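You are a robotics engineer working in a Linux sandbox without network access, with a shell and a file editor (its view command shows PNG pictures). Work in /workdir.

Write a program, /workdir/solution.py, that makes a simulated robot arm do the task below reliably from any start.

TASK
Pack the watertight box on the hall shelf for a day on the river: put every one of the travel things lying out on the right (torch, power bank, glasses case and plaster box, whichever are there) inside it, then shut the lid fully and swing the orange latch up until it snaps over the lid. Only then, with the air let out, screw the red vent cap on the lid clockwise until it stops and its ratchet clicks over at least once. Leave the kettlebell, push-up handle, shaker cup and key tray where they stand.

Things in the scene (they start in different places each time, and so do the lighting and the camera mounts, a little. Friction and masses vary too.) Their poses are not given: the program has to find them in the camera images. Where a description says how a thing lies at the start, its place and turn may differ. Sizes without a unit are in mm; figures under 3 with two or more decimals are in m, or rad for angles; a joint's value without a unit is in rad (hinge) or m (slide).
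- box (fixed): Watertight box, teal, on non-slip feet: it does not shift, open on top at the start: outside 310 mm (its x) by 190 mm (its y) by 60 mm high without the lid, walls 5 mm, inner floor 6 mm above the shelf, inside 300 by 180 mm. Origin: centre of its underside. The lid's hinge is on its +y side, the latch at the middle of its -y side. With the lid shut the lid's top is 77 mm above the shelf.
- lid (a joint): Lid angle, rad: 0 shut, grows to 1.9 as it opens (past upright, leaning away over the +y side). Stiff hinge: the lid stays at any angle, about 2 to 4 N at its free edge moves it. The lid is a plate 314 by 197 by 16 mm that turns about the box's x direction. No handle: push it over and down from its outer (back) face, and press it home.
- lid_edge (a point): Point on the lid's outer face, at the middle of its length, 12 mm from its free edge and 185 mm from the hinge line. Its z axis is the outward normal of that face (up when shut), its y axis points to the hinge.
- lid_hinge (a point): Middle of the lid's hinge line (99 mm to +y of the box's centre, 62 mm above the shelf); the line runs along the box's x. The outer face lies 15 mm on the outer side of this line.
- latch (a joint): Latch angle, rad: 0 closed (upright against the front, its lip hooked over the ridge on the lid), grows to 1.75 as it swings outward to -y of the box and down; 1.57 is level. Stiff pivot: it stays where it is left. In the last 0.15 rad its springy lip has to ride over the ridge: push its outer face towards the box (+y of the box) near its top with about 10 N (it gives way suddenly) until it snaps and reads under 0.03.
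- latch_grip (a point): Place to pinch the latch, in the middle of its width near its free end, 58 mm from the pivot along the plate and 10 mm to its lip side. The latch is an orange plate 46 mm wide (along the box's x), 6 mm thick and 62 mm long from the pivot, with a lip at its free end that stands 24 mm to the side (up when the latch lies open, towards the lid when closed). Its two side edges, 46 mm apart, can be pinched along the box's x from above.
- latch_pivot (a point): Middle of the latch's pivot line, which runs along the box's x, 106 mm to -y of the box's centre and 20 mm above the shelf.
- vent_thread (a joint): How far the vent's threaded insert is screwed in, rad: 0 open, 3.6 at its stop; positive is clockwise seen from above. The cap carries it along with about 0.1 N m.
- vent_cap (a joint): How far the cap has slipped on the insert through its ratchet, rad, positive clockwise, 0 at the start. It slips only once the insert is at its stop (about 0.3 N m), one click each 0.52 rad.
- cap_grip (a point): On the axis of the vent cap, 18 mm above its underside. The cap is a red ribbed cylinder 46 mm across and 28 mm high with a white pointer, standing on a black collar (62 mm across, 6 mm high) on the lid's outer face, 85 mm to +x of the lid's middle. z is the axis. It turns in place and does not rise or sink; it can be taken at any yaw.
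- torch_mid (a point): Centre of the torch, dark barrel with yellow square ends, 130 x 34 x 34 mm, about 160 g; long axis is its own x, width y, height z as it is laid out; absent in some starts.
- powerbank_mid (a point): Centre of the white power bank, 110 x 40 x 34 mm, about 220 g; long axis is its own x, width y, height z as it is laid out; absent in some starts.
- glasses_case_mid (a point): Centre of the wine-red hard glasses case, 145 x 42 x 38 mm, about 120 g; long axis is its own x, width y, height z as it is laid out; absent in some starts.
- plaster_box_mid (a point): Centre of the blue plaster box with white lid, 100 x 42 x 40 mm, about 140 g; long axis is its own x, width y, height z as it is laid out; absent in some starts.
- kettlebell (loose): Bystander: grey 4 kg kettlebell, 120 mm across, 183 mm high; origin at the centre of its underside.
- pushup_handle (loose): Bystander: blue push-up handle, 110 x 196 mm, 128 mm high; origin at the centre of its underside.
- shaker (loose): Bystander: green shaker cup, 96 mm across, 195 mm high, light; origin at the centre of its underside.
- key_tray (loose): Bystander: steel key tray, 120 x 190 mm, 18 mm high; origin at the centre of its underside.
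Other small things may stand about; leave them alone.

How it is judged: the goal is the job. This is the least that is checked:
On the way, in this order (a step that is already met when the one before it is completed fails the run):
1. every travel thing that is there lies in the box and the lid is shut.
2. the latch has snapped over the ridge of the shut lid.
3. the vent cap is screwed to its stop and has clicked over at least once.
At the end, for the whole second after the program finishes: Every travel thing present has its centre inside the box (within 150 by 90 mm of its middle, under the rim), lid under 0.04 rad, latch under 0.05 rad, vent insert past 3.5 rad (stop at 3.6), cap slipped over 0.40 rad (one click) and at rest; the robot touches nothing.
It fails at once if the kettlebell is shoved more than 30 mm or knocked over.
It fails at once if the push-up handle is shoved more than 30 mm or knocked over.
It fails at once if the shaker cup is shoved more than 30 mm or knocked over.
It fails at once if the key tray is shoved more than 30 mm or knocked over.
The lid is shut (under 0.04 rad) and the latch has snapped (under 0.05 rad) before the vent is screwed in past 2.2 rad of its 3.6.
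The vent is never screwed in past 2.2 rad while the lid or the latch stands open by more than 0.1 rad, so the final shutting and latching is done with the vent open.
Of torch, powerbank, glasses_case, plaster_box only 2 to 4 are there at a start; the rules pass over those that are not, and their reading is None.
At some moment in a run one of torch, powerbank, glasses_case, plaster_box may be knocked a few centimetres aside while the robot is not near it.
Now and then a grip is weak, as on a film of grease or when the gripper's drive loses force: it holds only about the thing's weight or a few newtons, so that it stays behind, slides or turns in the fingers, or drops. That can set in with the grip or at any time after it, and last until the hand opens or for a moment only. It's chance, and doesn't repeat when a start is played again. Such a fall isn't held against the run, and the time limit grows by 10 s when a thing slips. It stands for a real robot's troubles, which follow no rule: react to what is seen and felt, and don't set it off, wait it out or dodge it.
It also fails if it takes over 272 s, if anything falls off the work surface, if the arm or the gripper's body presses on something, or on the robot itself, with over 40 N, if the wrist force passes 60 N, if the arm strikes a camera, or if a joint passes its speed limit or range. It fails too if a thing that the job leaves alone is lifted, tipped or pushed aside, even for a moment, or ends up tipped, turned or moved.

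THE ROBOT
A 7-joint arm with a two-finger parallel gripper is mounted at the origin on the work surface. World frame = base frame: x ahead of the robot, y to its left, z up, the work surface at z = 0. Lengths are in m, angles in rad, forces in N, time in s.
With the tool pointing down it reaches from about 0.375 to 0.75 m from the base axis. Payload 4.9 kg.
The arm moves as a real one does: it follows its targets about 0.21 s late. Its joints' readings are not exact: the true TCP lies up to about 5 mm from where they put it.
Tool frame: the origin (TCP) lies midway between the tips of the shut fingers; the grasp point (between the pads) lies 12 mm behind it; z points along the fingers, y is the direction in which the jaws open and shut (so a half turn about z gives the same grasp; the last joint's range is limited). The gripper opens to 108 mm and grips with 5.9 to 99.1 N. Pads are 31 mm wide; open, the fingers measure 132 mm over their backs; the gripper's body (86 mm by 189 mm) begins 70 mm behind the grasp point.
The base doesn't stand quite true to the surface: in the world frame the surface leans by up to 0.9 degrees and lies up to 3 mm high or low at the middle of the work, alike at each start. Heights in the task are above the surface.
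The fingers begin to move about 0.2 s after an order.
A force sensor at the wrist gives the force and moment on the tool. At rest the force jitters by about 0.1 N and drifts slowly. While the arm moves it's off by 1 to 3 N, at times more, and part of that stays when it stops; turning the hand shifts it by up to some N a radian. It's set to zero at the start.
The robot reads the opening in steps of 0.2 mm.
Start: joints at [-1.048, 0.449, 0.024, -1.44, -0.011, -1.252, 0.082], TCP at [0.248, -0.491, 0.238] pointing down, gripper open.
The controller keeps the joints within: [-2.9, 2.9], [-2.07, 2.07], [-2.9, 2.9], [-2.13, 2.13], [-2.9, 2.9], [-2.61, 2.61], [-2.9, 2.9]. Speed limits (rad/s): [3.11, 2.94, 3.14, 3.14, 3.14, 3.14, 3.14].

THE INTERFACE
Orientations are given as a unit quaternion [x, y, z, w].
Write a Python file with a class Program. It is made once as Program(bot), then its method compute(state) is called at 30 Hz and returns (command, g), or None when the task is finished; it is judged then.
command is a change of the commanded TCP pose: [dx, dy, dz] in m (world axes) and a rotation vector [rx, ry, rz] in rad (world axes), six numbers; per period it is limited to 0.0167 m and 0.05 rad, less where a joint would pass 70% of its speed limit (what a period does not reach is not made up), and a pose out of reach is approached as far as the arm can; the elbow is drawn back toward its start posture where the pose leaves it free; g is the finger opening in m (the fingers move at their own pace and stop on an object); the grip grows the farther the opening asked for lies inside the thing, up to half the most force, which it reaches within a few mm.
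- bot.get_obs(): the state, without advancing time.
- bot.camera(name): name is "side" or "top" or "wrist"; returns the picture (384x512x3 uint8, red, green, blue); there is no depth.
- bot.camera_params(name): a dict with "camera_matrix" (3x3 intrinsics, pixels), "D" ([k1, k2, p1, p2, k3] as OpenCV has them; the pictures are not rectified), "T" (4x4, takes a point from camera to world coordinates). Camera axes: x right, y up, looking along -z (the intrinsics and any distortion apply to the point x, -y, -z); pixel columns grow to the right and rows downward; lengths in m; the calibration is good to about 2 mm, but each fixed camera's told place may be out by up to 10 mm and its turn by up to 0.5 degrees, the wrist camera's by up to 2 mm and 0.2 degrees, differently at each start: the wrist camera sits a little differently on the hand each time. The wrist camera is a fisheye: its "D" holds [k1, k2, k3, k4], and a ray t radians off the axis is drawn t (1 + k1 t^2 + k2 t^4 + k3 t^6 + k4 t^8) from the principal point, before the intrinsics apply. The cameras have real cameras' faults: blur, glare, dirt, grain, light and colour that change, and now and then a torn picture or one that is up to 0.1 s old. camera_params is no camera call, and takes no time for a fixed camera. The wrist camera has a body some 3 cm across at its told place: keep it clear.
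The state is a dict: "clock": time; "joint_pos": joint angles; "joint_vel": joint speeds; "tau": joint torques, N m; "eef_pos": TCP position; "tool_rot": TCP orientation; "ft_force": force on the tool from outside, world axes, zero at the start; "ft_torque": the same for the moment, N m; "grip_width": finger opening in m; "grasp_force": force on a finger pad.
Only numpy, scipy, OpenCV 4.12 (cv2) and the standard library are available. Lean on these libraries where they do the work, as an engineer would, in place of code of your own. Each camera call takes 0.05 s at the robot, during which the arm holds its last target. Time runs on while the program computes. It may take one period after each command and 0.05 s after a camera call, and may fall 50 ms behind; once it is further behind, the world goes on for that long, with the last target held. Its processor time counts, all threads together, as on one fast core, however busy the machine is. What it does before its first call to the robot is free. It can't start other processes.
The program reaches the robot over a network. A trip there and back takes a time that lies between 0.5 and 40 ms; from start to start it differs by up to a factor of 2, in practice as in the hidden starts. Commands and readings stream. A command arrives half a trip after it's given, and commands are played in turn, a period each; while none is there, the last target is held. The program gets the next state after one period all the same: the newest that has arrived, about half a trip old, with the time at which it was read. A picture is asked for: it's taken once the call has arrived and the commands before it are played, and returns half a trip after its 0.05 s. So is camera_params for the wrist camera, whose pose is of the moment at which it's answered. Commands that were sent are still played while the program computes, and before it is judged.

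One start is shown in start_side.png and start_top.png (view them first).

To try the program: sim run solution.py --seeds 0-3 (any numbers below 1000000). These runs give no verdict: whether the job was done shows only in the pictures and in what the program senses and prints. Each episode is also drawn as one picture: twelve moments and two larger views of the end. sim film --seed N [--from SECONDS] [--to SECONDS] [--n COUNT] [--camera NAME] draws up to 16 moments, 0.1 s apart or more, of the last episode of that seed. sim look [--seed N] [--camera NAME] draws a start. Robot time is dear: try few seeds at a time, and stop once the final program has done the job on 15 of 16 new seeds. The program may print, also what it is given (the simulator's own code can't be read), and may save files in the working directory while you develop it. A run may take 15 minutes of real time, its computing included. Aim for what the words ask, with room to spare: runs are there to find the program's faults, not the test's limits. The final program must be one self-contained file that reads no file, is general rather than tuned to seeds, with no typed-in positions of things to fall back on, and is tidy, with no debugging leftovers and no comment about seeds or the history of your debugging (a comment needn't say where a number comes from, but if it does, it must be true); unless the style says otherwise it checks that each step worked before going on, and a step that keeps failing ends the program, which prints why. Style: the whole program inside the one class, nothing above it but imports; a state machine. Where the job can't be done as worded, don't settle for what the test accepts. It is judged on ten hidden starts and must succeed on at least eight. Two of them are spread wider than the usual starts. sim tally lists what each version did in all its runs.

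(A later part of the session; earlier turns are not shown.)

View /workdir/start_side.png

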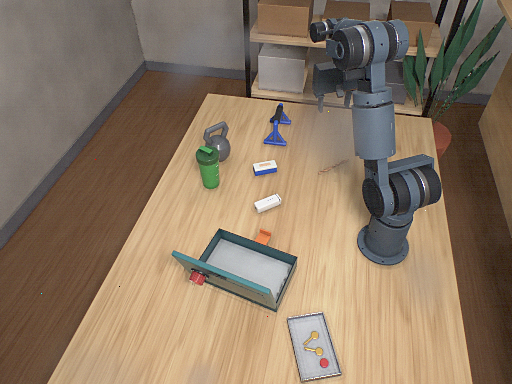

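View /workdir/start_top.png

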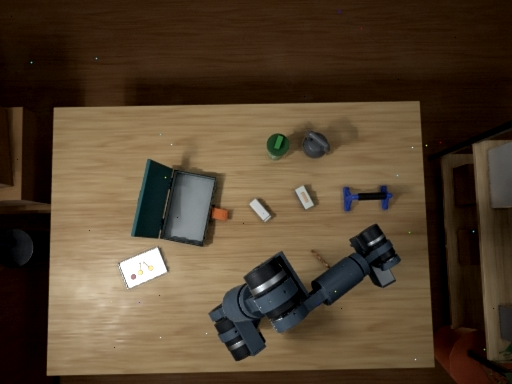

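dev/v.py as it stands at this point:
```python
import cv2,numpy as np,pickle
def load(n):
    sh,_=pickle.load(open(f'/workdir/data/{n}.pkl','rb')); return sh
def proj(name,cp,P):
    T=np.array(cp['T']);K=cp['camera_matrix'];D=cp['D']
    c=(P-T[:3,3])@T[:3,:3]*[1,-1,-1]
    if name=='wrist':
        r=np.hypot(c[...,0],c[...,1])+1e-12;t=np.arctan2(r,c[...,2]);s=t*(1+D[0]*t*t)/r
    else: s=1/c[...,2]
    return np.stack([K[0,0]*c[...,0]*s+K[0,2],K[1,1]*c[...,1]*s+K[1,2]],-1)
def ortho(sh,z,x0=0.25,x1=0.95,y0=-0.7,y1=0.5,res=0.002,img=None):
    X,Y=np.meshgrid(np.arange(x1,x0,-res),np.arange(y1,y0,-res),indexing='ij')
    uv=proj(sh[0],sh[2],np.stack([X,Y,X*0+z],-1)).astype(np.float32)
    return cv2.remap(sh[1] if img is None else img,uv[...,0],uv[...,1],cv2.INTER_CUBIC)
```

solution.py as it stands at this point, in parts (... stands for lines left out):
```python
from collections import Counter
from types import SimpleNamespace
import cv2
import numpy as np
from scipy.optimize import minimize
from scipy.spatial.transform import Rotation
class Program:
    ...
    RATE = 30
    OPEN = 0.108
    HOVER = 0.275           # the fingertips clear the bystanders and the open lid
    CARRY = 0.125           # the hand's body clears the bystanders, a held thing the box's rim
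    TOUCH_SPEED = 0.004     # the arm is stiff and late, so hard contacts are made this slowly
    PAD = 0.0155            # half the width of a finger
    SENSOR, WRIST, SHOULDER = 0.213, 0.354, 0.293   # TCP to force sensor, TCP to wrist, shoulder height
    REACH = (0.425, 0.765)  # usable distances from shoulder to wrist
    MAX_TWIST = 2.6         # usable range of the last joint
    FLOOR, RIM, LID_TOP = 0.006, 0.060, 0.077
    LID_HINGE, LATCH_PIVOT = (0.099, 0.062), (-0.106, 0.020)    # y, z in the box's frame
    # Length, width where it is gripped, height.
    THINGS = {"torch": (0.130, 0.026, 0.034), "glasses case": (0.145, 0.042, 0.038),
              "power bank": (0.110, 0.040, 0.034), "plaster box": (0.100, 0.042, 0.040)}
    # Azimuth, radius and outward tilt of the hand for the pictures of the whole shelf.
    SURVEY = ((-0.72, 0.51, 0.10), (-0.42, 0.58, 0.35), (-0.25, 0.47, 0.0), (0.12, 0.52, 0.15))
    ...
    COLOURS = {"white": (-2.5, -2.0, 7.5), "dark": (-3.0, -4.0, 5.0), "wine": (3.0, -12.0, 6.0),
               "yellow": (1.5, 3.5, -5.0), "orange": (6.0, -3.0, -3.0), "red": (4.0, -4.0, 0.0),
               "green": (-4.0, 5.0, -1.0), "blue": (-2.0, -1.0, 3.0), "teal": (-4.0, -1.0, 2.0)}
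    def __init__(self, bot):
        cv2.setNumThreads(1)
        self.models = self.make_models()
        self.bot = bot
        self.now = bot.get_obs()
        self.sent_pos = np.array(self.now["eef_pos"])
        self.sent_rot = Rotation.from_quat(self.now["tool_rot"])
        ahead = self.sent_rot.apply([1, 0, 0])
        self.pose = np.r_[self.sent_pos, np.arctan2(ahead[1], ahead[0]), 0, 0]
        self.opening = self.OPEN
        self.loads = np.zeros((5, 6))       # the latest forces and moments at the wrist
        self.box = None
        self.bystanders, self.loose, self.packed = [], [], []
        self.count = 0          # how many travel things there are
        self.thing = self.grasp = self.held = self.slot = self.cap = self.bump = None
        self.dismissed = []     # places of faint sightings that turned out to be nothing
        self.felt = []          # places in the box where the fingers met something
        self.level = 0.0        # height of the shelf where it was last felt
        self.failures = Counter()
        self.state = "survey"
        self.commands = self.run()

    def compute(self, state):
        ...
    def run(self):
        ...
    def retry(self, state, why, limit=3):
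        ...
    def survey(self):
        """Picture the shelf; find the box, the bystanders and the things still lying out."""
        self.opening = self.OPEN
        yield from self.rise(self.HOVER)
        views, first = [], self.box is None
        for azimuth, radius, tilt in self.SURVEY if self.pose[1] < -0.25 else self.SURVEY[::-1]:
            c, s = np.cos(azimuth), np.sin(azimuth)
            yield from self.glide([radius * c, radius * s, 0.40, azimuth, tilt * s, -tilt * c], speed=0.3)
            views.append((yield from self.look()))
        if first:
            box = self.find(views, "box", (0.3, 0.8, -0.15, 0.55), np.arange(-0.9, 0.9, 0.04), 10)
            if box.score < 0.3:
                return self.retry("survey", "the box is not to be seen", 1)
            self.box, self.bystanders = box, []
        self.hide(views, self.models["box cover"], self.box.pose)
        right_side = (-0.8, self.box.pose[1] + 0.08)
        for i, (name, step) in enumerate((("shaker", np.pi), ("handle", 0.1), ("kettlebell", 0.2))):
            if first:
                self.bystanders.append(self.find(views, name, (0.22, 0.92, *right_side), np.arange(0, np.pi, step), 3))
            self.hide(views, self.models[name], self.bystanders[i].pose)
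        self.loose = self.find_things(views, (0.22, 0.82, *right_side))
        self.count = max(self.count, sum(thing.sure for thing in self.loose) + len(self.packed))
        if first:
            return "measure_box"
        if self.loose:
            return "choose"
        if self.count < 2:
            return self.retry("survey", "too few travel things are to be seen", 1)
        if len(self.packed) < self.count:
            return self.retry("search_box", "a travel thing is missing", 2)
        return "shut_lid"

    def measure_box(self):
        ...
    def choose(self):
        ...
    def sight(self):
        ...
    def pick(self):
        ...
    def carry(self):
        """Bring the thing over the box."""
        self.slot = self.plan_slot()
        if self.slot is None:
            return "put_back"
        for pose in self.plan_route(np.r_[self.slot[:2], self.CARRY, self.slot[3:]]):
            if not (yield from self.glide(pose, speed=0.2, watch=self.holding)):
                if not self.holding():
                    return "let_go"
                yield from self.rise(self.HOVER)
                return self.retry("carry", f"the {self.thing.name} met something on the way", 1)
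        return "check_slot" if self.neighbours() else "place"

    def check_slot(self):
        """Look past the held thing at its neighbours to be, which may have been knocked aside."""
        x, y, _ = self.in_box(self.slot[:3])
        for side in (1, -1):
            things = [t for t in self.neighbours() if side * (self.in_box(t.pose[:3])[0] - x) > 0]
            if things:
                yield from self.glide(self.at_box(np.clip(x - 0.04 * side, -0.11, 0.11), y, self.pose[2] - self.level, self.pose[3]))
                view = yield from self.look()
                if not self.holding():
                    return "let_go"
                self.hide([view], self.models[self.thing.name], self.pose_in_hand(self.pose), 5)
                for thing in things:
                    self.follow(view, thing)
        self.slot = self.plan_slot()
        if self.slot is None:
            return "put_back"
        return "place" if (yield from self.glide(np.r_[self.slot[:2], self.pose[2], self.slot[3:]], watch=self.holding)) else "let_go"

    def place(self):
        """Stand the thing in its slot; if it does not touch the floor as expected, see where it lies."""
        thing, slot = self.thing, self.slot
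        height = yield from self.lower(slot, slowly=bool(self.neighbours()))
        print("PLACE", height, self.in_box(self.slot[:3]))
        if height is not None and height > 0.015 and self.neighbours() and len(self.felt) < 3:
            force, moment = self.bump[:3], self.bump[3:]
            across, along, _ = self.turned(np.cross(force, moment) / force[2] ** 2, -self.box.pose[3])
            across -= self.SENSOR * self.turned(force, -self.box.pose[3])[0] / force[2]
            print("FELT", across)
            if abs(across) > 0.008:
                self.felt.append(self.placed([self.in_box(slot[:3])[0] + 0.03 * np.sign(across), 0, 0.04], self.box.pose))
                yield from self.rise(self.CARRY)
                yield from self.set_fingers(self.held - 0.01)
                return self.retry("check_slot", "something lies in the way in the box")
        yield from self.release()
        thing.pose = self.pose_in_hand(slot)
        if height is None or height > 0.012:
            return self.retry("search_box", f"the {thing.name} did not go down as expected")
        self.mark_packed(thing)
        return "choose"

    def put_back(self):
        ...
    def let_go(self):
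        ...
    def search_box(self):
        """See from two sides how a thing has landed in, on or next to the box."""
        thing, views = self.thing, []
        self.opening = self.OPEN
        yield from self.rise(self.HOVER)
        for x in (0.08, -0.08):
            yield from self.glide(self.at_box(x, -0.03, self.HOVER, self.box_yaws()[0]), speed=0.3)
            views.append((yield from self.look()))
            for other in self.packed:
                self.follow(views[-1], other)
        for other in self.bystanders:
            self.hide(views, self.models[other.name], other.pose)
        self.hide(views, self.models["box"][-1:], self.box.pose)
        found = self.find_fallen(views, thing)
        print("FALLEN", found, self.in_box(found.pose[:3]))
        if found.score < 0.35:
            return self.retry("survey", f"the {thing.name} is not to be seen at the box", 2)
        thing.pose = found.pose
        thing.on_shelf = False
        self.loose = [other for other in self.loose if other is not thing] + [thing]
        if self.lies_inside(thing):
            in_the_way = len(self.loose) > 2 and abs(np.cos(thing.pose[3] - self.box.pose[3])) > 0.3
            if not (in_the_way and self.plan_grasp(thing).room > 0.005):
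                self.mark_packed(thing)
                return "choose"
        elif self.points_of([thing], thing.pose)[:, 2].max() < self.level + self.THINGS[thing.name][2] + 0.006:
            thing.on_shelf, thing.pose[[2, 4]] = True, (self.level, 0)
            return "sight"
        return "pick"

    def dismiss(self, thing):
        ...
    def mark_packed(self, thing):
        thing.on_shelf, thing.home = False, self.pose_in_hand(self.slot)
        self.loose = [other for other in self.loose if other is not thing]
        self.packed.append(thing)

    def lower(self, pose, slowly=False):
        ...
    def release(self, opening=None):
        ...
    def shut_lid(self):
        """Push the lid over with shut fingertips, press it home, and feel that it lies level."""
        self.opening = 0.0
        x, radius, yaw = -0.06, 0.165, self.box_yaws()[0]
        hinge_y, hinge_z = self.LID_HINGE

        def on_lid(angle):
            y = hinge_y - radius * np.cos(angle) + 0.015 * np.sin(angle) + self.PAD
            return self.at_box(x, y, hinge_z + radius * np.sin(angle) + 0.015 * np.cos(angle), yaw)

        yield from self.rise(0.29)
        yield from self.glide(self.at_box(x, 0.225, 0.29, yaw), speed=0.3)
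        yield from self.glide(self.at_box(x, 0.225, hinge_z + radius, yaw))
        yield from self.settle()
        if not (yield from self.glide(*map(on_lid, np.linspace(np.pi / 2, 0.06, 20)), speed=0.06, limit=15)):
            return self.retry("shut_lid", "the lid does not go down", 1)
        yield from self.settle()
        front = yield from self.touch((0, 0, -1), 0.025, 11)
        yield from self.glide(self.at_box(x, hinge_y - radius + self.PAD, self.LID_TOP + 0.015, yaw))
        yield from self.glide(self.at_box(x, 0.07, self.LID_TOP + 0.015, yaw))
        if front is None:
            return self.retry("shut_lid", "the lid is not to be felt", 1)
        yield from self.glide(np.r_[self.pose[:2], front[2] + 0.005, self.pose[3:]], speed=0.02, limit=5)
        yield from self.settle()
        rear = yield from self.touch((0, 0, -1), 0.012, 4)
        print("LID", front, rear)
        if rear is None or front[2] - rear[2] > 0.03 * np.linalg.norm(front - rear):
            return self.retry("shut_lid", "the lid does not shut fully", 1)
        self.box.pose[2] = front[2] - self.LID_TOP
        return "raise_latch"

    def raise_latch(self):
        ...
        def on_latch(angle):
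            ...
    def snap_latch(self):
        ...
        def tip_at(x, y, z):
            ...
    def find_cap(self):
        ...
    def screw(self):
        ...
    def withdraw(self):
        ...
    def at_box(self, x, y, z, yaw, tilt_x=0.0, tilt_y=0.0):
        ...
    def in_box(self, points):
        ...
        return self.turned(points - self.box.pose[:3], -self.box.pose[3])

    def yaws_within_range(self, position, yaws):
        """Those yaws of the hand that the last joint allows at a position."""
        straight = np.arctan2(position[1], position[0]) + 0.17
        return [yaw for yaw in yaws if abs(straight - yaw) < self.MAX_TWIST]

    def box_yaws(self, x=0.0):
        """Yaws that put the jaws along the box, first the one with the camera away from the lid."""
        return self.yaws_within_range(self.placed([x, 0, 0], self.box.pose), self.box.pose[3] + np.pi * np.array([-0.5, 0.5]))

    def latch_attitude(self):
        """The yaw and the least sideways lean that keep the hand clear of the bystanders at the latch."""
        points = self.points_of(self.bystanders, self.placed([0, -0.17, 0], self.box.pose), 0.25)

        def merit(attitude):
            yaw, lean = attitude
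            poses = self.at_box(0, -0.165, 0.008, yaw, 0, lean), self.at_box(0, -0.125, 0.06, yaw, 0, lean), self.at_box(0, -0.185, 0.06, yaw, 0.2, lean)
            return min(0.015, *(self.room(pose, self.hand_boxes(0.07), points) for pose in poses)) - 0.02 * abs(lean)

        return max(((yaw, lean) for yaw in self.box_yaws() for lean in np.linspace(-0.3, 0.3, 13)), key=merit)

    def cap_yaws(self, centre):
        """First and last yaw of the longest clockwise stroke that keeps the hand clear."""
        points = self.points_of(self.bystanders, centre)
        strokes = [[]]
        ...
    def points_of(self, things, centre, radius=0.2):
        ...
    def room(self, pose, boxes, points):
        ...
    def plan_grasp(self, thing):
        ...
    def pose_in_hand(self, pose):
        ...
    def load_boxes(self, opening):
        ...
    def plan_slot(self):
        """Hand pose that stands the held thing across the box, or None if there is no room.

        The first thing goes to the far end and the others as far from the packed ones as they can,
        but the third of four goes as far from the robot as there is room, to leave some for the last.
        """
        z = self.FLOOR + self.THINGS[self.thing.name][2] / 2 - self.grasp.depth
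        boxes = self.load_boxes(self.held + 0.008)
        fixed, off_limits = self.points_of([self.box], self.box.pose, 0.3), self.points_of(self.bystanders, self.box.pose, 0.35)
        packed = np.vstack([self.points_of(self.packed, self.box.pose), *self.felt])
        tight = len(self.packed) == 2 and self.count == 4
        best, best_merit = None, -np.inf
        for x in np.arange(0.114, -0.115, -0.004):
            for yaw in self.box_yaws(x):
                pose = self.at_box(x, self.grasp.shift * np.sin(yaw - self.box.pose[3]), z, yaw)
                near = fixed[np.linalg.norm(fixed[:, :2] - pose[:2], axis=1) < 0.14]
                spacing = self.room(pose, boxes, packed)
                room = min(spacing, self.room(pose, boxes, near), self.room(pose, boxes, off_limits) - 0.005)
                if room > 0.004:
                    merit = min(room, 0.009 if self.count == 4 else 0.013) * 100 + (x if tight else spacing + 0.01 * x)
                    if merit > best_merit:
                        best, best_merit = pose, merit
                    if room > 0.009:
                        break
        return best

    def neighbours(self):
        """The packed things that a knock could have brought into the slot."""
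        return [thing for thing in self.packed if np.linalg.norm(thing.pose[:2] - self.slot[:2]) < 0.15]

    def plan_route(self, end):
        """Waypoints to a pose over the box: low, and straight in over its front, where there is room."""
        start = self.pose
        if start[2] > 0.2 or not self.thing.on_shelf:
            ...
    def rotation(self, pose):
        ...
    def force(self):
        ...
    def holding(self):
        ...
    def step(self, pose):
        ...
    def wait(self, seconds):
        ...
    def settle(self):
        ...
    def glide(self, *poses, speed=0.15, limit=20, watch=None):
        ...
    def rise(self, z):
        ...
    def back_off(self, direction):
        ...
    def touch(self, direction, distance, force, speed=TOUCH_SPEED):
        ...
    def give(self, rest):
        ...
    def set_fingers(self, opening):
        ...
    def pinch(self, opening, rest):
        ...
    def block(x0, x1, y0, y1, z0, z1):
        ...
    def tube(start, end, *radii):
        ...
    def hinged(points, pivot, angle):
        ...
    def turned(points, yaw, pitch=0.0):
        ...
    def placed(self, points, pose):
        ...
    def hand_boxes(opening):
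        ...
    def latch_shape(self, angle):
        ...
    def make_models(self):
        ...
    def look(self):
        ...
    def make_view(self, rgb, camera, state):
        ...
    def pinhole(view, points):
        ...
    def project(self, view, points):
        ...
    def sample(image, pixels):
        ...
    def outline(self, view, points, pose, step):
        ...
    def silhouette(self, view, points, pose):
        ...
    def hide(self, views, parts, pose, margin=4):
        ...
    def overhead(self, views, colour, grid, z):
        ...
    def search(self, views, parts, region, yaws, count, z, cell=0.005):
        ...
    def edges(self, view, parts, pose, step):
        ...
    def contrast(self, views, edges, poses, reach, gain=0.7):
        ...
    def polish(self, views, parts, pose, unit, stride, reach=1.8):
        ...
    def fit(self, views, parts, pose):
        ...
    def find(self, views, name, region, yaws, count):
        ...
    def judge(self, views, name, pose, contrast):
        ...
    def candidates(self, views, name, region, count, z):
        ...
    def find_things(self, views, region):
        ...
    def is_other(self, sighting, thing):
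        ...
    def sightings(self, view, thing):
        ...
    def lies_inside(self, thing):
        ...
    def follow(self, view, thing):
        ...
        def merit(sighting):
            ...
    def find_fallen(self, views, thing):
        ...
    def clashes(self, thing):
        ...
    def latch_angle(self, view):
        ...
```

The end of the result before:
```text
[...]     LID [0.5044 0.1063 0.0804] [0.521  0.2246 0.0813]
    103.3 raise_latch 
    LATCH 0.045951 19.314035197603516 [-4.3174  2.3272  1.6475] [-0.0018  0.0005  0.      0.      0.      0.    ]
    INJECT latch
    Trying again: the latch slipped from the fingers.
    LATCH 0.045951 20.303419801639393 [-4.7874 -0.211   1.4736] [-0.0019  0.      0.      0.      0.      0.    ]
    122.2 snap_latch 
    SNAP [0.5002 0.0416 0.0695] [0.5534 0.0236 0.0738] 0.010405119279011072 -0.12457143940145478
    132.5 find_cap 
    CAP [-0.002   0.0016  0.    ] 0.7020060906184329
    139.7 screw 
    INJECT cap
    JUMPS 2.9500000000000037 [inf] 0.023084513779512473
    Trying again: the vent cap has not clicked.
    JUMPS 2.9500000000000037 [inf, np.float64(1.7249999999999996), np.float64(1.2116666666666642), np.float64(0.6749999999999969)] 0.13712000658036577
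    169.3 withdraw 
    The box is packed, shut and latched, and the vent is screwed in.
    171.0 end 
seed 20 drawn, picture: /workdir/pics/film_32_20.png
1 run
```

```bash
cd /workdir; python3 - <<'E'
import pickle,numpy as np
np.set_printoptions(precision=2,suppress=True,linewidth=200)
for n in ('r4','r1','r13','r24','r26','i20','i29'):
    _,log=pickle.load(open(f'data/{n}.pkl','rb'))
    L=[l for l in log if np.abs(l[0]['joint_vel']).max()<0.02]
    e=np.array([l[0]['joint_pos'][6]-(np.arctan2(l[1][1],l[1][0])+0.17-l[1][3]) for l in L]);Q=np.array([l[0]['joint_pos'] for l in log])
    T=np.array([l[0]['ft_torque'][2] for l in log if l[3]=='screw']);J=np.array([T[i]-T[i-3:i].min() for i in range(3,len(T))]) if len(T) else np.zeros(3)
    pk=[(round(float(J[i]),3),round(float(T[i+3]),2)) for i in range(4,len(J)-4) if J[i]>0.035 and J[i]==J[i-4:i+5].max()]
    print(n,'j7 err',np.percentile(e,[0,50,100]),Q.min(0),Q.max(0),pk[:8])
E
```

```text
r4 j7 err [-0.18 -0.13  0.  ] [-1.05  0.11 -0.48 -1.89 -0.33 -1.61 -2.61] [ 0.59  0.84  0.54 -1.09  0.31 -0.59  2.52] [(0.104, 0.13), (0.423, 0.55), (0.307, 1.26), (0.094, 0.31), (0.109, 0.31), (0.09, 0.3), (0.112, 0.31), (0.213, 0.28)]
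r1 j7 err [-0.32 -0.11  0.34] [-1.05 -0.21 -0.31 -2.08 -0.42 -1.61 -2.63] [ 0.5   0.9   0.59 -0.9   0.23 -0.48  2.21] [(0.135, 0.07), (0.346, 0.45), (0.103, 0.33), (0.101, 0.32)]
r13 j7 err [-0.47 -0.12 -0.02] [-1.05  0.08 -0.35 -2.1  -0.27 -1.61 -2.64] [ 0.68  0.91  0.52 -0.85  0.3  -0.56  2.55] [(0.132, 0.14), (0.343, 0.45), (0.117, 0.31), (0.101, 0.31)]
r24 j7 err [-0.45 -0.13  0.03] [-1.05  0.12 -0.33 -2.   -0.27 -1.61 -2.63] [ 0.56  0.86  0.53 -1.04  0.28 -0.58  2.46] [(0.12, 0.1), (0.457, 0.56), (0.296, 1.12), (0.089, 0.31), (0.128, 0.33)]
r26 j7 err [-0.49 -0.14 -0.  ] [-1.05 -0.02 -0.53 -2.05 -0.18 -1.61 -2.65] [ 0.87  0.94  0.44 -0.86  0.36 -0.6   2.41] [(0.122, 0.08), (0.354, 0.46), (0.105, 0.32), (0.101, 0.32)]
i20 j7 err [-0.4  -0.1   0.05] [-1.05  0.11 -0.28 -2.06 -0.39 -1.61 -2.61] [ 0.58  0.93  0.58 -0.85  0.25 -0.61  2.46] [(0.087, 0.09), (0.108, 0.09), (0.101, 0.1), (0.352, 0.46), (0.109, 0.34), (0.091, 0.32)]
i29 j7 err [-0.59 -0.14 -0.05] [-1.05  0.17 -0.63 -2.   -0.09 -1.61 -2.72] [ 1.09  0.86  0.26 -1.02  0.38 -0.45  2.34] []
```

```bash
cd /workdir; python3 - <<'E'
import re
s=open('solution.py').read()
def rep(a,b,n=1):
    global s
    assert s.count(a)>=1,a
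    s=s.replace(a,b)
def between(a,b,new):
    global s
    i=s.index(a);j=s.index(b,i);s=s[:i]+new+s[j:]
s=re.sub(r'\n *print\(" *[A-Z]{3,}".*','',s)
rep("MAX_TWIST = 2.6 ","MAX_TWIST = 2.65")
rep("position[0]) + 0.17","position[0]) + 0.05")
rep("REACH = (0.425, 0.765)  #","REACH = (0.425, 0.775)  #")
rep("def box_yaws(self, x=0.0):","def box_yaws(self, x=0.0, y=0.0):")
rep("self.placed([x, 0, 0], self.box.pose), self.box.pose[3] +","self.placed([x, y, 0], self.box.pose), self.box.pose[3] +")
rep("x, radius, yaw = -0.06, 0.165, self.box_yaws()[0]","x, radius = -0.06, 0.165\n        yaw = self.box_yaws(x, 0.225)[0]")
rep("for yaw in self.box_yaws() for lean","for yaw in self.box_yaws(0, -0.11) for lean")
rep("self.at_box(x, -0.03, self.HOVER, self.box_yaws()[0])","self.at_box(x, 0, self.HOVER, self.box_yaws(-0.08)[0])")
# later surveys look from elsewhere
rep('''        for azimuth, radius, tilt in self.SURVEY if self.pose[1] < -0.25 else self.SURVEY[::-1]:
''','''        stations = np.array(self.SURVEY) + self.surveys % 2 * np.array([0.12, 0.02, 0])     # other glare, other shadows
        self.surveys += 1
        for azimuth, radius, tilt in stations if self.pose[1] < -0.25 else stations[::-1]:
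''')
rep("        self.count = 0          #","        self.surveys = 0\n        self.count = 0          #")
between("        best, best_merit = None","    def neighbours",'''        best, best_merit = None, -np.inf
        for x in np.arange(0.114, -0.115, -0.004):
            yaws = self.box_yaws(x)
            # With the camera on the lid's side the hand may have to lean away from the lid.
            for yaw, tilt in [(yaw, 0) for yaw in yaws] + [(yaws[-1], 0.14)]:
                pose = self.at_box(x, self.grasp.shift * np.sin(yaw - self.box.pose[3]), z, yaw, tilt)
                lean = np.arccos(np.clip(-self.rotation(pose).as_matrix()[2, 2], -1, 1))
                pose[2] += self.overhang(pose)
                near = fixed[np.linalg.norm(fixed[:, :2] - pose[:2], axis=1) < 0.14]
                spacing = self.room(pose, boxes, packed)
                room = min(spacing, self.room(pose, boxes, near), self.room(pose, boxes, off_limits) - 0.005)
                merit = 100 * min(room, 0.009 if self.count == 4 else 0.013) + (x if tight else spacing + 0.1 * x) - lean ** 2
                if room > 0.004 and merit > best_merit:
                    best, best_merit = pose, merit
                if room > 0.013:
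                    break
        return best

    def overhang(self, pose):
        """How much lower a corner of the held thing hangs when the hand leans."""
        return np.abs(self.rotation(pose).as_matrix()[2, :2]) @ (self.THINGS[self.thing.name][0] / 2 + abs(self.grasp.shift), 0.02)

''')
rep("spacing + 0.1 * x","spacing + 0.02 * x")
rep("np.clip(x - 0.04 * side, -0.11, 0.11), y, self.pose[2] - self.level, self.pose[3]))","np.clip(x - 0.04 * side, -0.11, 0.11), y, self.CARRY, self.slot[3]))")
rep("yield from self.glide(self.at_box(np.clip(x - 0.04 * side, -0.11, 0.11), y, self.CARRY, self.slot[3]))",
    "aside = self.at_box(np.clip(x - 0.04 * side, -0.11, 0.11), y, 0, 0)\n                yield from self.glide(np.r_[aside[:2], self.pose[2:]])")
rep('''        self.slot = self.plan_slot()
        if self.slot is None:
            return "put_back"
        return "place" if''','''        self.slot = self.plan_slot()
        if self.slot is None:
            return "put_back"
        if abs(self.slot[3] - self.pose[3]) > 0.1:
            yield from self.rise(self.HOVER)
        return "place" if''')
rep("        self.mark_packed(thing)\n        return \"choose\"\n\n    def put_back","        self.mark_packed(thing)\n        return \"choose\"\n\n    def put_back")
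rep("        self.packed.append(thing)\n","        self.packed.append(thing)\n        print(f\"The {thing.name} is in the box.\")\n")
open('solution.py','w').write(s)
E
cat > dev/tp.py <<'E'
import sys,time;sys.path[:0]=['dev','.']
from v import *
from solution import Program
from types import SimpleNamespace as N
np.set_printoptions(precision=3,suppress=True,linewidth=200)
class Bot:
    def get_obs(s): return load('b1')[0][3]
for b in ([.5,.15,0],[.40,.03,0],[.42,.05,.4],[.41,.33,-.45],[.42,.3,.45],[.63,.02,.3],[.63,.3,-.4]):
  for names in (['glasses case','plaster box','power bank'],['glasses case','torch','plaster box','power bank']):
    P=Program(Bot());P.box=N(name='box',pose=np.array([b[0],b[1],0,b[2],0]));P.count=len(names);P.bystanders=[N(name='shaker',pose=np.array([.8,-.12,0,0,0]))];o=[]
    for n in names:
        P.thing=t=N(name=n,pose=np.array([.5,-.35,0,0,0.]));P.grasp=P.plan_grasp(t);P.held=P.THINGS[n][1];t0=time.time();P.slot=sl=P.plan_slot()
        if sl is None: o.append('NONE');break
        o.append('x%.3f yaw%.1f lean%.2f'%(P.in_box(sl[:3])[0],sl[3]-b[2],np.arccos(-P.rotation(sl).as_matrix()[2,2].clip(-1,1))));t.pose=P.pose_in_hand(sl);P.packed.append(t)
    print(b,*o,sep=' | ',end=' ');print(round(time.time()-t0,2),np.round(P.latch_attitude(),2),np.round(P.cap_yaws(P.placed([.085,0,0],P.box.pose)),2))
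E
python3 dev/tp.py; grep -n 'print' solution.py
```

```bash
cd /workdir; sed -n 1,450p solution.py
```

```text
[0.5, 0.15, 0] | x0.098 yaw-1.6 lean0.00 | x-0.098 yaw-1.6 lean0.00 | x0.002 yaw-1.6 lean0.00 0.25 [-1.57  0.  ] [ 2.95 -2.3 ]
[0.5, 0.15, 0] | x0.102 yaw-1.6 lean0.00 | x-0.110 yaw-1.6 lean0.00 | x0.034 yaw-1.6 lean0.00 | x-0.042 yaw-1.6 lean0.00 0.33 [-1.57  0.  ] [ 2.95 -2.3 ]
[0.4, 0.03, 0] | x0.098 yaw-1.6 lean0.00 | x-0.006 yaw-1.6 lean0.06 | x-0.090 yaw-1.6 lean0.30 0.3 [-1.57  0.  ] [ 2.75 -2.5 ]
[0.4, 0.03, 0] | x0.102 yaw-1.6 lean0.00 | x-0.002 yaw-1.6 lean0.05 | x-0.066 yaw-1.6 lean0.23 | NONE 0.34 [-1.57  0.  ] [ 2.75 -2.5 ]
[0.42, 0.05, 0.4] | x0.098 yaw-1.6 lean0.00 | x-0.014 yaw-1.6 lean0.02 | x-0.094 yaw-1.6 lean0.23 0.31 [-1.17  0.  ] [ 2.85 -2.4 ]
[0.42, 0.05, 0.4] | x0.102 yaw-1.6 lean0.00 | x-0.006 yaw-1.6 lean0.00 | x-0.070 yaw-1.6 lean0.17 | NONE 0.34 [-1.17  0.  ] [ 2.85 -2.4 ]
[0.41, 0.33, -0.45] | x0.098 yaw-1.6 lean0.00 | x-0.098 yaw1.6 lean0.14 | x0.002 yaw1.6 lean0.14 0.23 [-2.02  0.  ] [ 3.2  -2.05]
[0.41, 0.33, -0.45] | x0.102 yaw-1.6 lean0.00 | x-0.110 yaw1.6 lean0.14 | x0.034 yaw1.6 lean0.14 | x-0.042 yaw1.6 lean0.14 0.25 [-2.02  0.  ] [ 3.2  -2.05]
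[0.42, 0.3, 0.45] | x0.098 yaw-1.6 lean0.00 | x-0.098 yaw-1.6 lean0.00 | x0.002 yaw-1.6 lean0.00 0.25 [-1.12  0.  ] [ 3.25 -2.  ]
[0.42, 0.3, 0.45] | x0.102 yaw-1.6 lean0.00 | x-0.110 yaw-1.6 lean0.03 | x0.034 yaw-1.6 lean0.00 | x-0.042 yaw-1.6 lean0.00 0.32 [-1.12  0.  ] [ 3.25 -2.  ]
[0.63, 0.02, 0.3] | x0.098 yaw-1.6 lean0.00 | x-0.098 yaw-1.6 lean0.00 | x0.002 yaw-1.6 lean0.00 0.3 [-1.27 -0.3 ] [ 2.75 -2.5 ]
[0.63, 0.02, 0.3] | x0.102 yaw-1.6 lean0.00 | x-0.110 yaw-1.6 lean0.00 | x0.034 yaw-1.6 lean0.00 | x-0.042 yaw-1.6 lean0.00 0.38 [-1.27 -0.3 ] [ 2.75 -2.5 ]
[0.63, 0.3, -0.4] | x0.098 yaw-1.6 lean0.00 | x-0.098 yaw-1.6 lean0.00 | x0.002 yaw-1.6 lean0.00 0.24 [-1.97  0.  ] [ 3.05 -2.2 ]
[0.63, 0.3, -0.4] | x0.102 yaw-1.6 lean0.00 | x-0.110 yaw-1.6 lean0.00 | x0.034 yaw-1.6 lean0.00 | x-0.042 yaw-1.6 lean0.00 0.32 [-1.97  0.  ] [ 3.05 -2.2 ]
75:            print(f"Giving up: {why}.")
77:        print(f"Trying again: {why}.")
263:            print(f"Giving up: there is no room in the box for the {self.thing.name}.")
323:        print(f"The {thing.name} is in the box.")
476:        print("The box is packed, shut and latched, and the vent is screwed in.")
```

```text
from collections import Counter
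from types import SimpleNamespace

import cv2
import numpy as np
from scipy.optimize import minimize
from scipy.spatial.transform import Rotation


class Program:
    """Packs the travel things into the box, shuts and latches it, and screws the vent in.

    A state machine: each state is a generator that yields robot commands and returns the
    name of the next state. Things are found by fitting their outlines to wrist pictures.
    A thing's pose is (x, y, z, yaw, pitch); a hand pose is (x, y, z, yaw, tilt about x, tilt about y).
    """

    RATE = 30
    OPEN = 0.108
    HOVER = 0.275           # the fingertips clear the bystanders and the open lid
    CARRY = 0.125           # the hand's body clears the bystanders, a held thing the box's rim
    TOUCH_SPEED = 0.004     # the arm is stiff and late, so hard contacts are made this slowly
    PAD = 0.0155            # half the width of a finger
    SENSOR, WRIST, SHOULDER = 0.213, 0.354, 0.293   # TCP to force sensor, TCP to wrist, shoulder height
    REACH = (0.425, 0.775)  # usable distances from shoulder to wrist
    MAX_TWIST = 2.65        # usable range of the last joint
    FLOOR, RIM, LID_TOP = 0.006, 0.060, 0.077
    LID_HINGE, LATCH_PIVOT = (0.099, 0.062), (-0.106, 0.020)    # y, z in the box's frame
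    # Length, width where it is gripped, height.
    THINGS = {"torch": (0.130, 0.026, 0.034), "glasses case": (0.145, 0.042, 0.038),
              "power bank": (0.110, 0.040, 0.034), "plaster box": (0.100, 0.042, 0.040)}
    # Azimuth, radius and outward tilt of the hand for the pictures of the whole shelf.
    SURVEY = ((-0.72, 0.51, 0.10), (-0.42, 0.58, 0.35), (-0.25, 0.47, 0.0), (0.12, 0.52, 0.15))
    # Weights on log(R, G, B) that set a colour apart from what lies around it.
    COLOURS = {"white": (-2.5, -2.0, 7.5), "dark": (-3.0, -4.0, 5.0), "wine": (3.0, -12.0, 6.0),
               "yellow": (1.5, 3.5, -5.0), "orange": (6.0, -3.0, -3.0), "red": (4.0, -4.0, 0.0),
               "green": (-4.0, 5.0, -1.0), "blue": (-2.0, -1.0, 3.0), "teal": (-4.0, -1.0, 2.0)}

    def __init__(self, bot):
        cv2.setNumThreads(1)
        self.models = self.make_models()
        self.bot = bot
        self.now = bot.get_obs()
        self.sent_pos = np.array(self.now["eef_pos"])
        self.sent_rot = Rotation.from_quat(self.now["tool_rot"])
        ahead = self.sent_rot.apply([1, 0, 0])
        self.pose = np.r_[self.sent_pos, np.arctan2(ahead[1], ahead[0]), 0, 0]
        self.opening = self.OPEN
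        self.loads = np.zeros((5, 6))       # the latest forces and moments at the wrist
        self.box = None
        self.bystanders, self.loose, self.packed = [], [], []
        self.surveys = 0
        self.count = 0          # how many travel things there are
        self.thing = self.grasp = self.held = self.slot = self.cap = self.bump = None
        self.dismissed = []     # places of faint sightings that turned out to be nothing
        self.felt = []          # places in the box where the fingers met something
        self.level = 0.0        # height of the shelf where it was last felt
        self.failures = Counter()
        self.state = "survey"
        self.commands = self.run()

    def compute(self, state):
        self.now = state
        self.loads = np.vstack([self.loads[1:], np.r_[state["ft_force"], state["ft_torque"]]])
        return next(self.commands, None)

    def run(self):
        while self.state != "end":
            self.state = yield from getattr(self, self.state)()

    def retry(self, state, why, limit=3):
        """The state to go on with after a failed step, or the end if it keeps failing."""
        self.failures[why] += 1
        if self.failures[why] > limit:
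            print(f"Giving up: {why}.")
            return "end"
        print(f"Trying again: {why}.")
        return state

    # ---------------------------------------------------------------- states: packing

    def survey(self):
        """Picture the shelf; find the box, the bystanders and the things still lying out."""
        self.opening = self.OPEN
        yield from self.rise(self.HOVER)
        views, first = [], self.box is None
        stations = np.array(self.SURVEY) + self.surveys % 2 * np.array([0.12, 0.02, 0])     # other glare, other shadows
        self.surveys += 1
        for azimuth, radius, tilt in stations if self.pose[1] < -0.25 else stations[::-1]:
            c, s = np.cos(azimuth), np.sin(azimuth)
            yield from self.glide([radius * c, radius * s, 0.40, azimuth, tilt * s, -tilt * c], speed=0.3)
            views.append((yield from self.look()))
        if first:
            box = self.find(views, "box", (0.3, 0.8, -0.15, 0.55), np.arange(-0.9, 0.9, 0.04), 10)
            if box.score < 0.3:
                return self.retry("survey", "the box is not to be seen", 1)
            self.box, self.bystanders = box, []
        self.hide(views, self.models["box cover"], self.box.pose)
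        right_side = (-0.8, self.box.pose[1] + 0.08)
        for i, (name, step) in enumerate((("shaker", np.pi), ("handle", 0.1), ("kettlebell", 0.2))):
            if first:
                self.bystanders.append(self.find(views, name, (0.22, 0.92, *right_side), np.arange(0, np.pi, step), 3))
            self.hide(views, self.models[name], self.bystanders[i].pose)
        self.loose = self.find_things(views, (0.22, 0.82, *right_side))
        self.count = max(self.count, sum(thing.sure for thing in self.loose) + len(self.packed))
        if first:
            return "measure_box"
        if self.loose:
            return "choose"
        if self.count < 2:
            return self.retry("survey", "too few travel things are to be seen", 1)
        if len(self.packed) < self.count:
            return self.retry("search_box", "a travel thing is missing", 2)
        return "shut_lid"

    def measure_box(self):
        """Fit the box again from right above it."""
        yield from self.glide(self.at_box(0, 0.02, 0.31, self.box_yaws()[0]), speed=0.3)
        view = yield from self.look()
        for thing in self.bystanders + self.loose:
            self.hide([view], self.models[thing.name], thing.pose, 2)
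        self.box.pose, score = self.fit([view], self.models["box"], self.box.pose)
        if score < 0.25:
            self.box = None
            return self.retry("survey", "the box is not where it seemed to be", 1)
        return "choose"

    def choose(self):
        """Take the thing with the most room around it next; dark ones first, as they show better in the box."""
        if not self.loose:
            return "survey"
        self.thing = max(self.loose, key=lambda t: self.plan_grasp(t).merit - 0.002 * (self.models[t.name][0][0] == "white") + t.sure)
        yield from self.rise(self.HOVER)
        return "sight"

    def sight(self):
        """Look at the thing from above, as it or its neighbours may have moved; step aside from glare."""
        thing, before = self.thing, self.thing.pose
        self.opening = self.OPEN
        yaw = self.plan_grasp(thing).pose[3]
        best = thing
        thing.score = 0.0
        for aside in (0, 0.12, -0.12):
            yield from self.glide(np.r_[before[:2] + self.turned([0, aside, 0], yaw)[:2], self.HOVER, yaw, 0, 0], speed=0.3)
            view = yield from self.look()
            self.hide([view], self.models["box cover"], self.box.pose)
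            for other in self.bystanders:
                pose, score = self.fit([view], self.models[other.name], other.pose)
                if score > 0.5 and np.linalg.norm(pose[:2] - before[:2]) < 0.25:
                    other.pose = pose
                self.hide([view], self.models[other.name], other.pose, 2)
            for other in self.loose:
                if other is not thing and np.linalg.norm(other.pose[:2] - before[:2]) < 0.2:
                    self.follow(view, other)
            best = max([best] + self.sightings(view, thing), key=lambda t: t.score)
            if best.score > 0.45:
                break
        if not thing.sure and best.score < 0.42:
            return self.dismiss(thing)
        if best.score < 0.3:
            return self.retry("survey", f"the {thing.name} is not where it was expected")
        thing.pose, thing.score = best.pose, best.score
        if np.linalg.norm(thing.pose[:2] - before[:2]) > 0.025:
            return self.retry("sight", f"the {thing.name} has moved", 5)
        return "pick"

    def pick(self):
        """Straddle the thing, feel for the shelf if it lies on it, grip and lift."""
        thing = self.thing
        grasp = self.plan_grasp(thing)
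        if grasp.room <= 0:
            return self.retry("survey", f"there is no room for the hand at the {thing.name}", 1)
        self.opening = grasp.opening
        back = np.r_[self.rotation(grasp.pose).apply([0, 0, -1]), 0, 0, 0]
        yield from self.glide(grasp.pose + (self.HOVER - grasp.pose[2]) * back)
        yield from self.glide(grasp.pose + 0.05 * back, speed=0.2)
        if thing.on_shelf:
            free = yield from self.glide(grasp.pose + (0.009 - grasp.low) * back, speed=0.06, limit=6)
            yield from self.settle()
            shelf = (yield from self.touch((0, 0, -1), 0.022, 3)) if free else None
            level = np.inf if shelf is None else shelf[2] - grasp.pose[2] + thing.pose[2] + grasp.low
            free = abs(level) < 0.013
            if free:
                grasp.pose[2] += level - thing.pose[2]
                self.level = self.box.pose[2] = level
                yield from self.glide(grasp.pose, speed=0.05)
        else:
            yield from self.settle()
            free = (yield from self.touch(-back[:3], 0.05, 4, speed=0.009)) is None
        if not free:
            yield from self.glide(self.pose + 0.1 * back)
            return self.retry("survey" if thing.on_shelf else "search_box", f"the fingers met something at the {thing.name}")
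        width = self.THINGS[thing.name][1]
        yield from self.set_fingers(width - 0.014)
        self.grasp, self.held = grasp, self.now["grip_width"]
        if not thing.sure and self.now["grasp_force"] < 1:
            yield from self.release(grasp.opening)
            return self.dismiss(thing)
        thing.sure = True
        self.count = max(self.count, sum(t.sure for t in self.loose) + len(self.packed))
        if abs(self.held - width) > 0.012 or self.now["grasp_force"] < 20:
            return "let_go"
        lift = max(self.CARRY - grasp.pose[2], 0.09) / back[2]
        return "carry" if (yield from self.glide(grasp.pose + lift * back, watch=self.holding)) else "let_go"

    def carry(self):
        """Bring the thing over the box."""
        self.slot = self.plan_slot()
        if self.slot is None:
            return "put_back"
        for pose in self.plan_route(np.r_[self.slot[:2], self.CARRY, self.slot[3:]]):
            if not (yield from self.glide(pose, speed=0.2, watch=self.holding)):
                if not self.holding():
                    return "let_go"
                yield from self.rise(self.HOVER)
                return self.retry("carry", f"the {self.thing.name} met something on the way", 1)
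        return "check_slot" if self.neighbours() else "place"

    def check_slot(self):
        """Look past the held thing at its neighbours to be, which may have been knocked aside."""
        x, y, _ = self.in_box(self.slot[:3])
        for side in (1, -1):
            things = [t for t in self.neighbours() if side * (self.in_box(t.pose[:3])[0] - x) > 0]
            if things:
                aside = self.at_box(np.clip(x - 0.04 * side, -0.11, 0.11), y, 0, 0)
                yield from self.glide(np.r_[aside[:2], self.pose[2:]])
                view = yield from self.look()
                if not self.holding():
                    return "let_go"
                self.hide([view], self.models[self.thing.name], self.pose_in_hand(self.pose), 5)
                for thing in things:
                    self.follow(view, thing)
        self.slot = self.plan_slot()
        if self.slot is None:
            return "put_back"
        if abs(self.slot[3] - self.pose[3]) > 0.1:
            yield from self.rise(self.HOVER)
        return "place" if (yield from self.glide(np.r_[self.slot[:2], self.pose[2], self.slot[3:]], watch=self.holding)) else "let_go"

    def place(self):
        """Stand the thing in its slot; if it does not touch the floor as expected, see where it lies."""
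        thing, slot = self.thing, self.slot
        height = yield from self.lower(slot, slowly=bool(self.neighbours()))
        if height is not None and height > 0.015 and self.neighbours() and len(self.felt) < 3:
            force, moment = self.bump[:3], self.bump[3:]
            across, along, _ = self.turned(np.cross(force, moment) / force[2] ** 2, -self.box.pose[3])
            across -= self.SENSOR * self.turned(force, -self.box.pose[3])[0] / force[2]
            if abs(across) > 0.008:
                self.felt.append(self.placed([self.in_box(slot[:3])[0] + 0.03 * np.sign(across), 0, 0.04], self.box.pose))
                yield from self.rise(self.CARRY)
                yield from self.set_fingers(self.held - 0.01)
                return self.retry("check_slot", "something lies in the way in the box")
        yield from self.release()
        thing.pose = self.pose_in_hand(slot)
        if height is None or height > 0.012:
            return self.retry("search_box", f"the {thing.name} did not go down as expected")
        self.mark_packed(thing)
        return "choose"

    def put_back(self):
        """With no room in the box, lay the thing back and take up the one that is most out of place."""
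        if not self.thing.on_shelf:
            print(f"Giving up: there is no room in the box for the {self.thing.name}.")
            return "end"
        yield from self.rise(self.HOVER)
        yield from self.glide(np.r_[self.grasp.pose[:2], self.HOVER, self.grasp.pose[3:]], speed=0.2)
        yield from self.lower(self.grasp.pose)
        yield from self.release()
        self.felt = []
        self.thing = max(self.packed, key=lambda t: np.linalg.norm(t.pose[:2] - t.home[:2]) + 0.05 * abs(np.sin(t.pose[3] - t.home[3])))
        self.packed = [other for other in self.packed if other is not self.thing]
        self.loose.append(self.thing)
        return self.retry("pick", "the packed things leave no room", 2)

    def let_go(self):
        """After a bad grip or a slip, open up and look for the thing where it should have landed."""
        thing = self.thing
        thing.pose = np.r_[self.pose_in_hand(self.pose)[:2], self.level, self.pose[3] + self.grasp.turn, 0]
        yield from self.release(self.grasp.opening)
        yield from self.rise(self.HOVER)
        near_box = (np.abs(self.in_box(thing.pose[:3])[:2]) < (0.24, 0.21)).all()
        thing.on_shelf = not near_box
        return self.retry("search_box" if near_box else "sight", f"the {thing.name} slipped from the fingers", 4)

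    def search_box(self):
        """See from two sides how a thing has landed in, on or next to the box."""
        thing, views = self.thing, []
        self.opening = self.OPEN
        yield from self.rise(self.HOVER)
        for x in (0.08, -0.08):
            yield from self.glide(self.at_box(x, 0, self.HOVER, self.box_yaws(-0.08)[0]), speed=0.3)
            views.append((yield from self.look()))
            for other in self.packed:
                self.follow(views[-1], other)
        for other in self.bystanders:
            self.hide(views, self.models[other.name], other.pose)
        self.hide(views, self.models["box"][-1:], self.box.pose)
        found = self.find_fallen(views, thing)
        if found.score < 0.35:
            return self.retry("survey", f"the {thing.name} is not to be seen at the box", 2)
        thing.pose = found.pose
        thing.on_shelf = False
        self.loose = [other for other in self.loose if other is not thing] + [thing]
        if self.lies_inside(thing):
            in_the_way = len(self.loose) > 2 and abs(np.cos(thing.pose[3] - self.box.pose[3])) > 0.3
            if not (in_the_way and self.plan_grasp(thing).room > 0.005):
                self.mark_packed(thing)
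                return "choose"
        elif self.points_of([thing], thing.pose)[:, 2].max() < self.level + self.THINGS[thing.name][2] + 0.006:
            thing.on_shelf, thing.pose[[2, 4]] = True, (self.level, 0)
            return "sight"
        return "pick"

    def dismiss(self, thing):
        self.dismissed.append(thing.pose[:2])
        self.loose = [other for other in self.loose if other is not thing]
        return self.retry("choose", "a faint sighting was no travel thing", 5)

    def mark_packed(self, thing):
        thing.on_shelf, thing.home = False, self.pose_in_hand(self.slot)
        self.loose = [other for other in self.loose if other is not thing]
        self.packed.append(thing)
        print(f"The {thing.name} is in the box.")

    def lower(self, pose, slowly=False):
        """Lower the thing to a hand pose in a light grip, which yields if it meets anything.

        Returns how far above the pose it came to stand, or None if nothing was felt or the thing is gone.
        """
        self.opening = self.now["grip_width"] - 0.0003
        yield from self.settle()
        expected = pose[2] + self.grasp.dip / 2
        # The fingertips pass the tops of the packed things at a speed at which they could stop on one.
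        stages = [(self.level + 0.052, 0.08), (self.level + 0.038, 0.007)] if slowly else []
        for z, speed in stages + [(expected + 0.007, 0.07)]:
            if expected < z < self.pose[2]:
                if not (yield from self.glide(np.r_[pose[:2], z, pose[3:]], speed=speed, limit=8, watch=self.holding)):
                    return self.pose[2] - expected if self.holding() else None
        yield from self.wait(0.3)
        stop = yield from self.touch((0, 0, -1), 0.015 + self.grasp.dip, 3, speed=0.008)
        return stop[2] - expected if stop is not None and self.holding() else None

    def release(self, opening=None):
        """Open just enough to free the thing and draw the hand back along its fingers."""
        yield from self.set_fingers(opening or self.now["grip_width"] + 0.008)
        yield from self.glide(self.pose + np.r_[self.rotation(self.pose).apply([0, 0, -0.1]), 0, 0, 0], speed=0.2)

    # ---------------------------------------------------------------- states: closing

    def shut_lid(self):
        """Push the lid over with shut fingertips, press it home, and feel that it lies level."""
        self.opening = 0.0
        x, radius = -0.06, 0.165
        yaw = self.box_yaws(x, 0.225)[0]
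        hinge_y, hinge_z = self.LID_HINGE

        def on_lid(angle):
            y = hinge_y - radius * np.cos(angle) + 0.015 * np.sin(angle) + self.PAD
            return self.at_box(x, y, hinge_z + radius * np.sin(angle) + 0.015 * np.cos(angle), yaw)

        yield from self.rise(0.29)
        yield from self.glide(self.at_box(x, 0.225, 0.29, yaw), speed=0.3)
        yield from self.glide(self.at_box(x, 0.225, hinge_z + radius, yaw))
        yield from self.settle()
        if not (yield from self.glide(*map(on_lid, np.linspace(np.pi / 2, 0.06, 20)), speed=0.06, limit=15)):
            return self.retry("shut_lid", "the lid does not go down", 1)
        yield from self.settle()
        front = yield from self.touch((0, 0, -1), 0.025, 11)
        yield from self.glide(self.at_box(x, hinge_y - radius + self.PAD, self.LID_TOP + 0.015, yaw))
        yield from self.glide(self.at_box(x, 0.07, self.LID_TOP + 0.015, yaw))
        if front is None:
            return self.retry("shut_lid", "the lid is not to be felt", 1)
        yield from self.glide(np.r_[self.pose[:2], front[2] + 0.005, self.pose[3:]], speed=0.02, limit=5)
        yield from self.settle()
        rear = yield from self.touch((0, 0, -1), 0.012, 4)
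        if rear is None or front[2] - rear[2] > 0.03 * np.linalg.norm(front - rear):
            return self.retry("shut_lid", "the lid does not shut fully", 1)
        self.box.pose[2] = front[2] - self.LID_TOP
        return "raise_latch"

    def raise_latch(self):
        """Pinch the latch's side edges lightly and swing it up; it turns between the pads."""
        yaw, lean = self.latch_attitude()
        start = 1.7
        if self.failures["the latch slipped from the fingers"]:
            self.opening = self.OPEN
            yield from self.rise(0.22)
            yield from self.glide(self.at_box(0, -0.12, 0.22, yaw))
            start = self.latch_angle((yield from self.look()))
            if start < 0.6:
                return "snap_latch"
        self.opening = 0.07

        def on_latch(angle):
            y, z = self.hinged([[0, -0.096, 0.078]], self.LATCH_PIVOT, angle)[0, 1:]
            return self.at_box(0, y, max(z - 0.012, 0.006 + 0.05 * abs(lean)), yaw, 0, lean)

        above = on_latch(start) + np.r_[self.rotation(on_latch(start)).apply([0, 0, -0.12]), 0, 0, 0]
        yield from self.rise(above[2])
        yield from self.glide(above, speed=0.2)
        yield from self.glide(on_latch(start), speed=0.09, limit=6)
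        yield from self.settle()
        rest = self.force()
        yield from self.pinch(0.0455, rest)
        angles = np.r_[np.linspace(start, 0.5, 75), np.full(8, 0.5)]
        for before, after in zip(angles, angles[1:]):
            yield from self.step(self.pose + on_latch(after) - on_latch(before) + self.give(rest))
        raised = self.holding()
        yield from self.set_fingers(0.07)
        yield from self.rise(0.11)
        return "snap_latch" if raised else self.retry("raise_latch", "the latch slipped from the fingers")

    def snap_latch(self):
        """Push the latch home with a fingertip; snapped, it stands 11 mm proud of the lid's front."""
        yaw, lean = self.latch_attitude()
        push = self.turned([0, 1, 0], self.box.pose[3])

        def tip_at(x, y, z):
            return self.at_box(x, y - self.PAD, z, yaw, 0.2, lean)

        yield from self.set_fingers(0.0)
        yield from self.glide(tip_at(-0.055, -0.11, 0.11))
        yield from self.glide(tip_at(-0.055, -0.106, 0.066), speed=0.08, limit=6)
        yield from self.settle()
        lid_front = yield from self.touch(push, 0.018, 4, speed=0.008)
        yield from self.glide(tip_at(-0.055, -0.17, 0.06))
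        yield from self.glide(tip_at(0, -0.17, 0.06))
        yield from self.glide(tip_at(0, -0.135, 0.066), tip_at(0, -0.123, 0.07), speed=0.05, limit=10)
        yield from self.settle()
        stop = yield from self.touch(push, 0.026, 22, speed=0.006)
        yield from self.glide(tip_at(0, -0.135, 0.07))
        yield from self.rise(0.12)
        if lid_front is None or stop is None or (lid_front - stop) @ push > 0.0135:
            return self.retry("snap_latch", "the latch does not snap", 2)
        return "find_cap"

    def find_cap(self):
        self.opening = self.OPEN
        yield from self.rise(0.2)
        centre = self.placed([0.085, 0, 0], self.box.pose)
        yield from self.glide(np.r_[centre[:2], 0.2, self.cap_yaws(centre)[0], 0, 0], speed=0.3)
        view = yield from self.look()
        pose, score = self.fit([view], self.models["cap"], np.r_[centre, 0, 0])
        if score < 0.3:
            return self.retry("find_cap", "the vent cap is not to be seen", 2)
        self.cap = pose[:3]
        return "screw"

    def screw(self):
        """Turn the cap clockwise, giving way sideways, until its ratchet is felt to click."""
```

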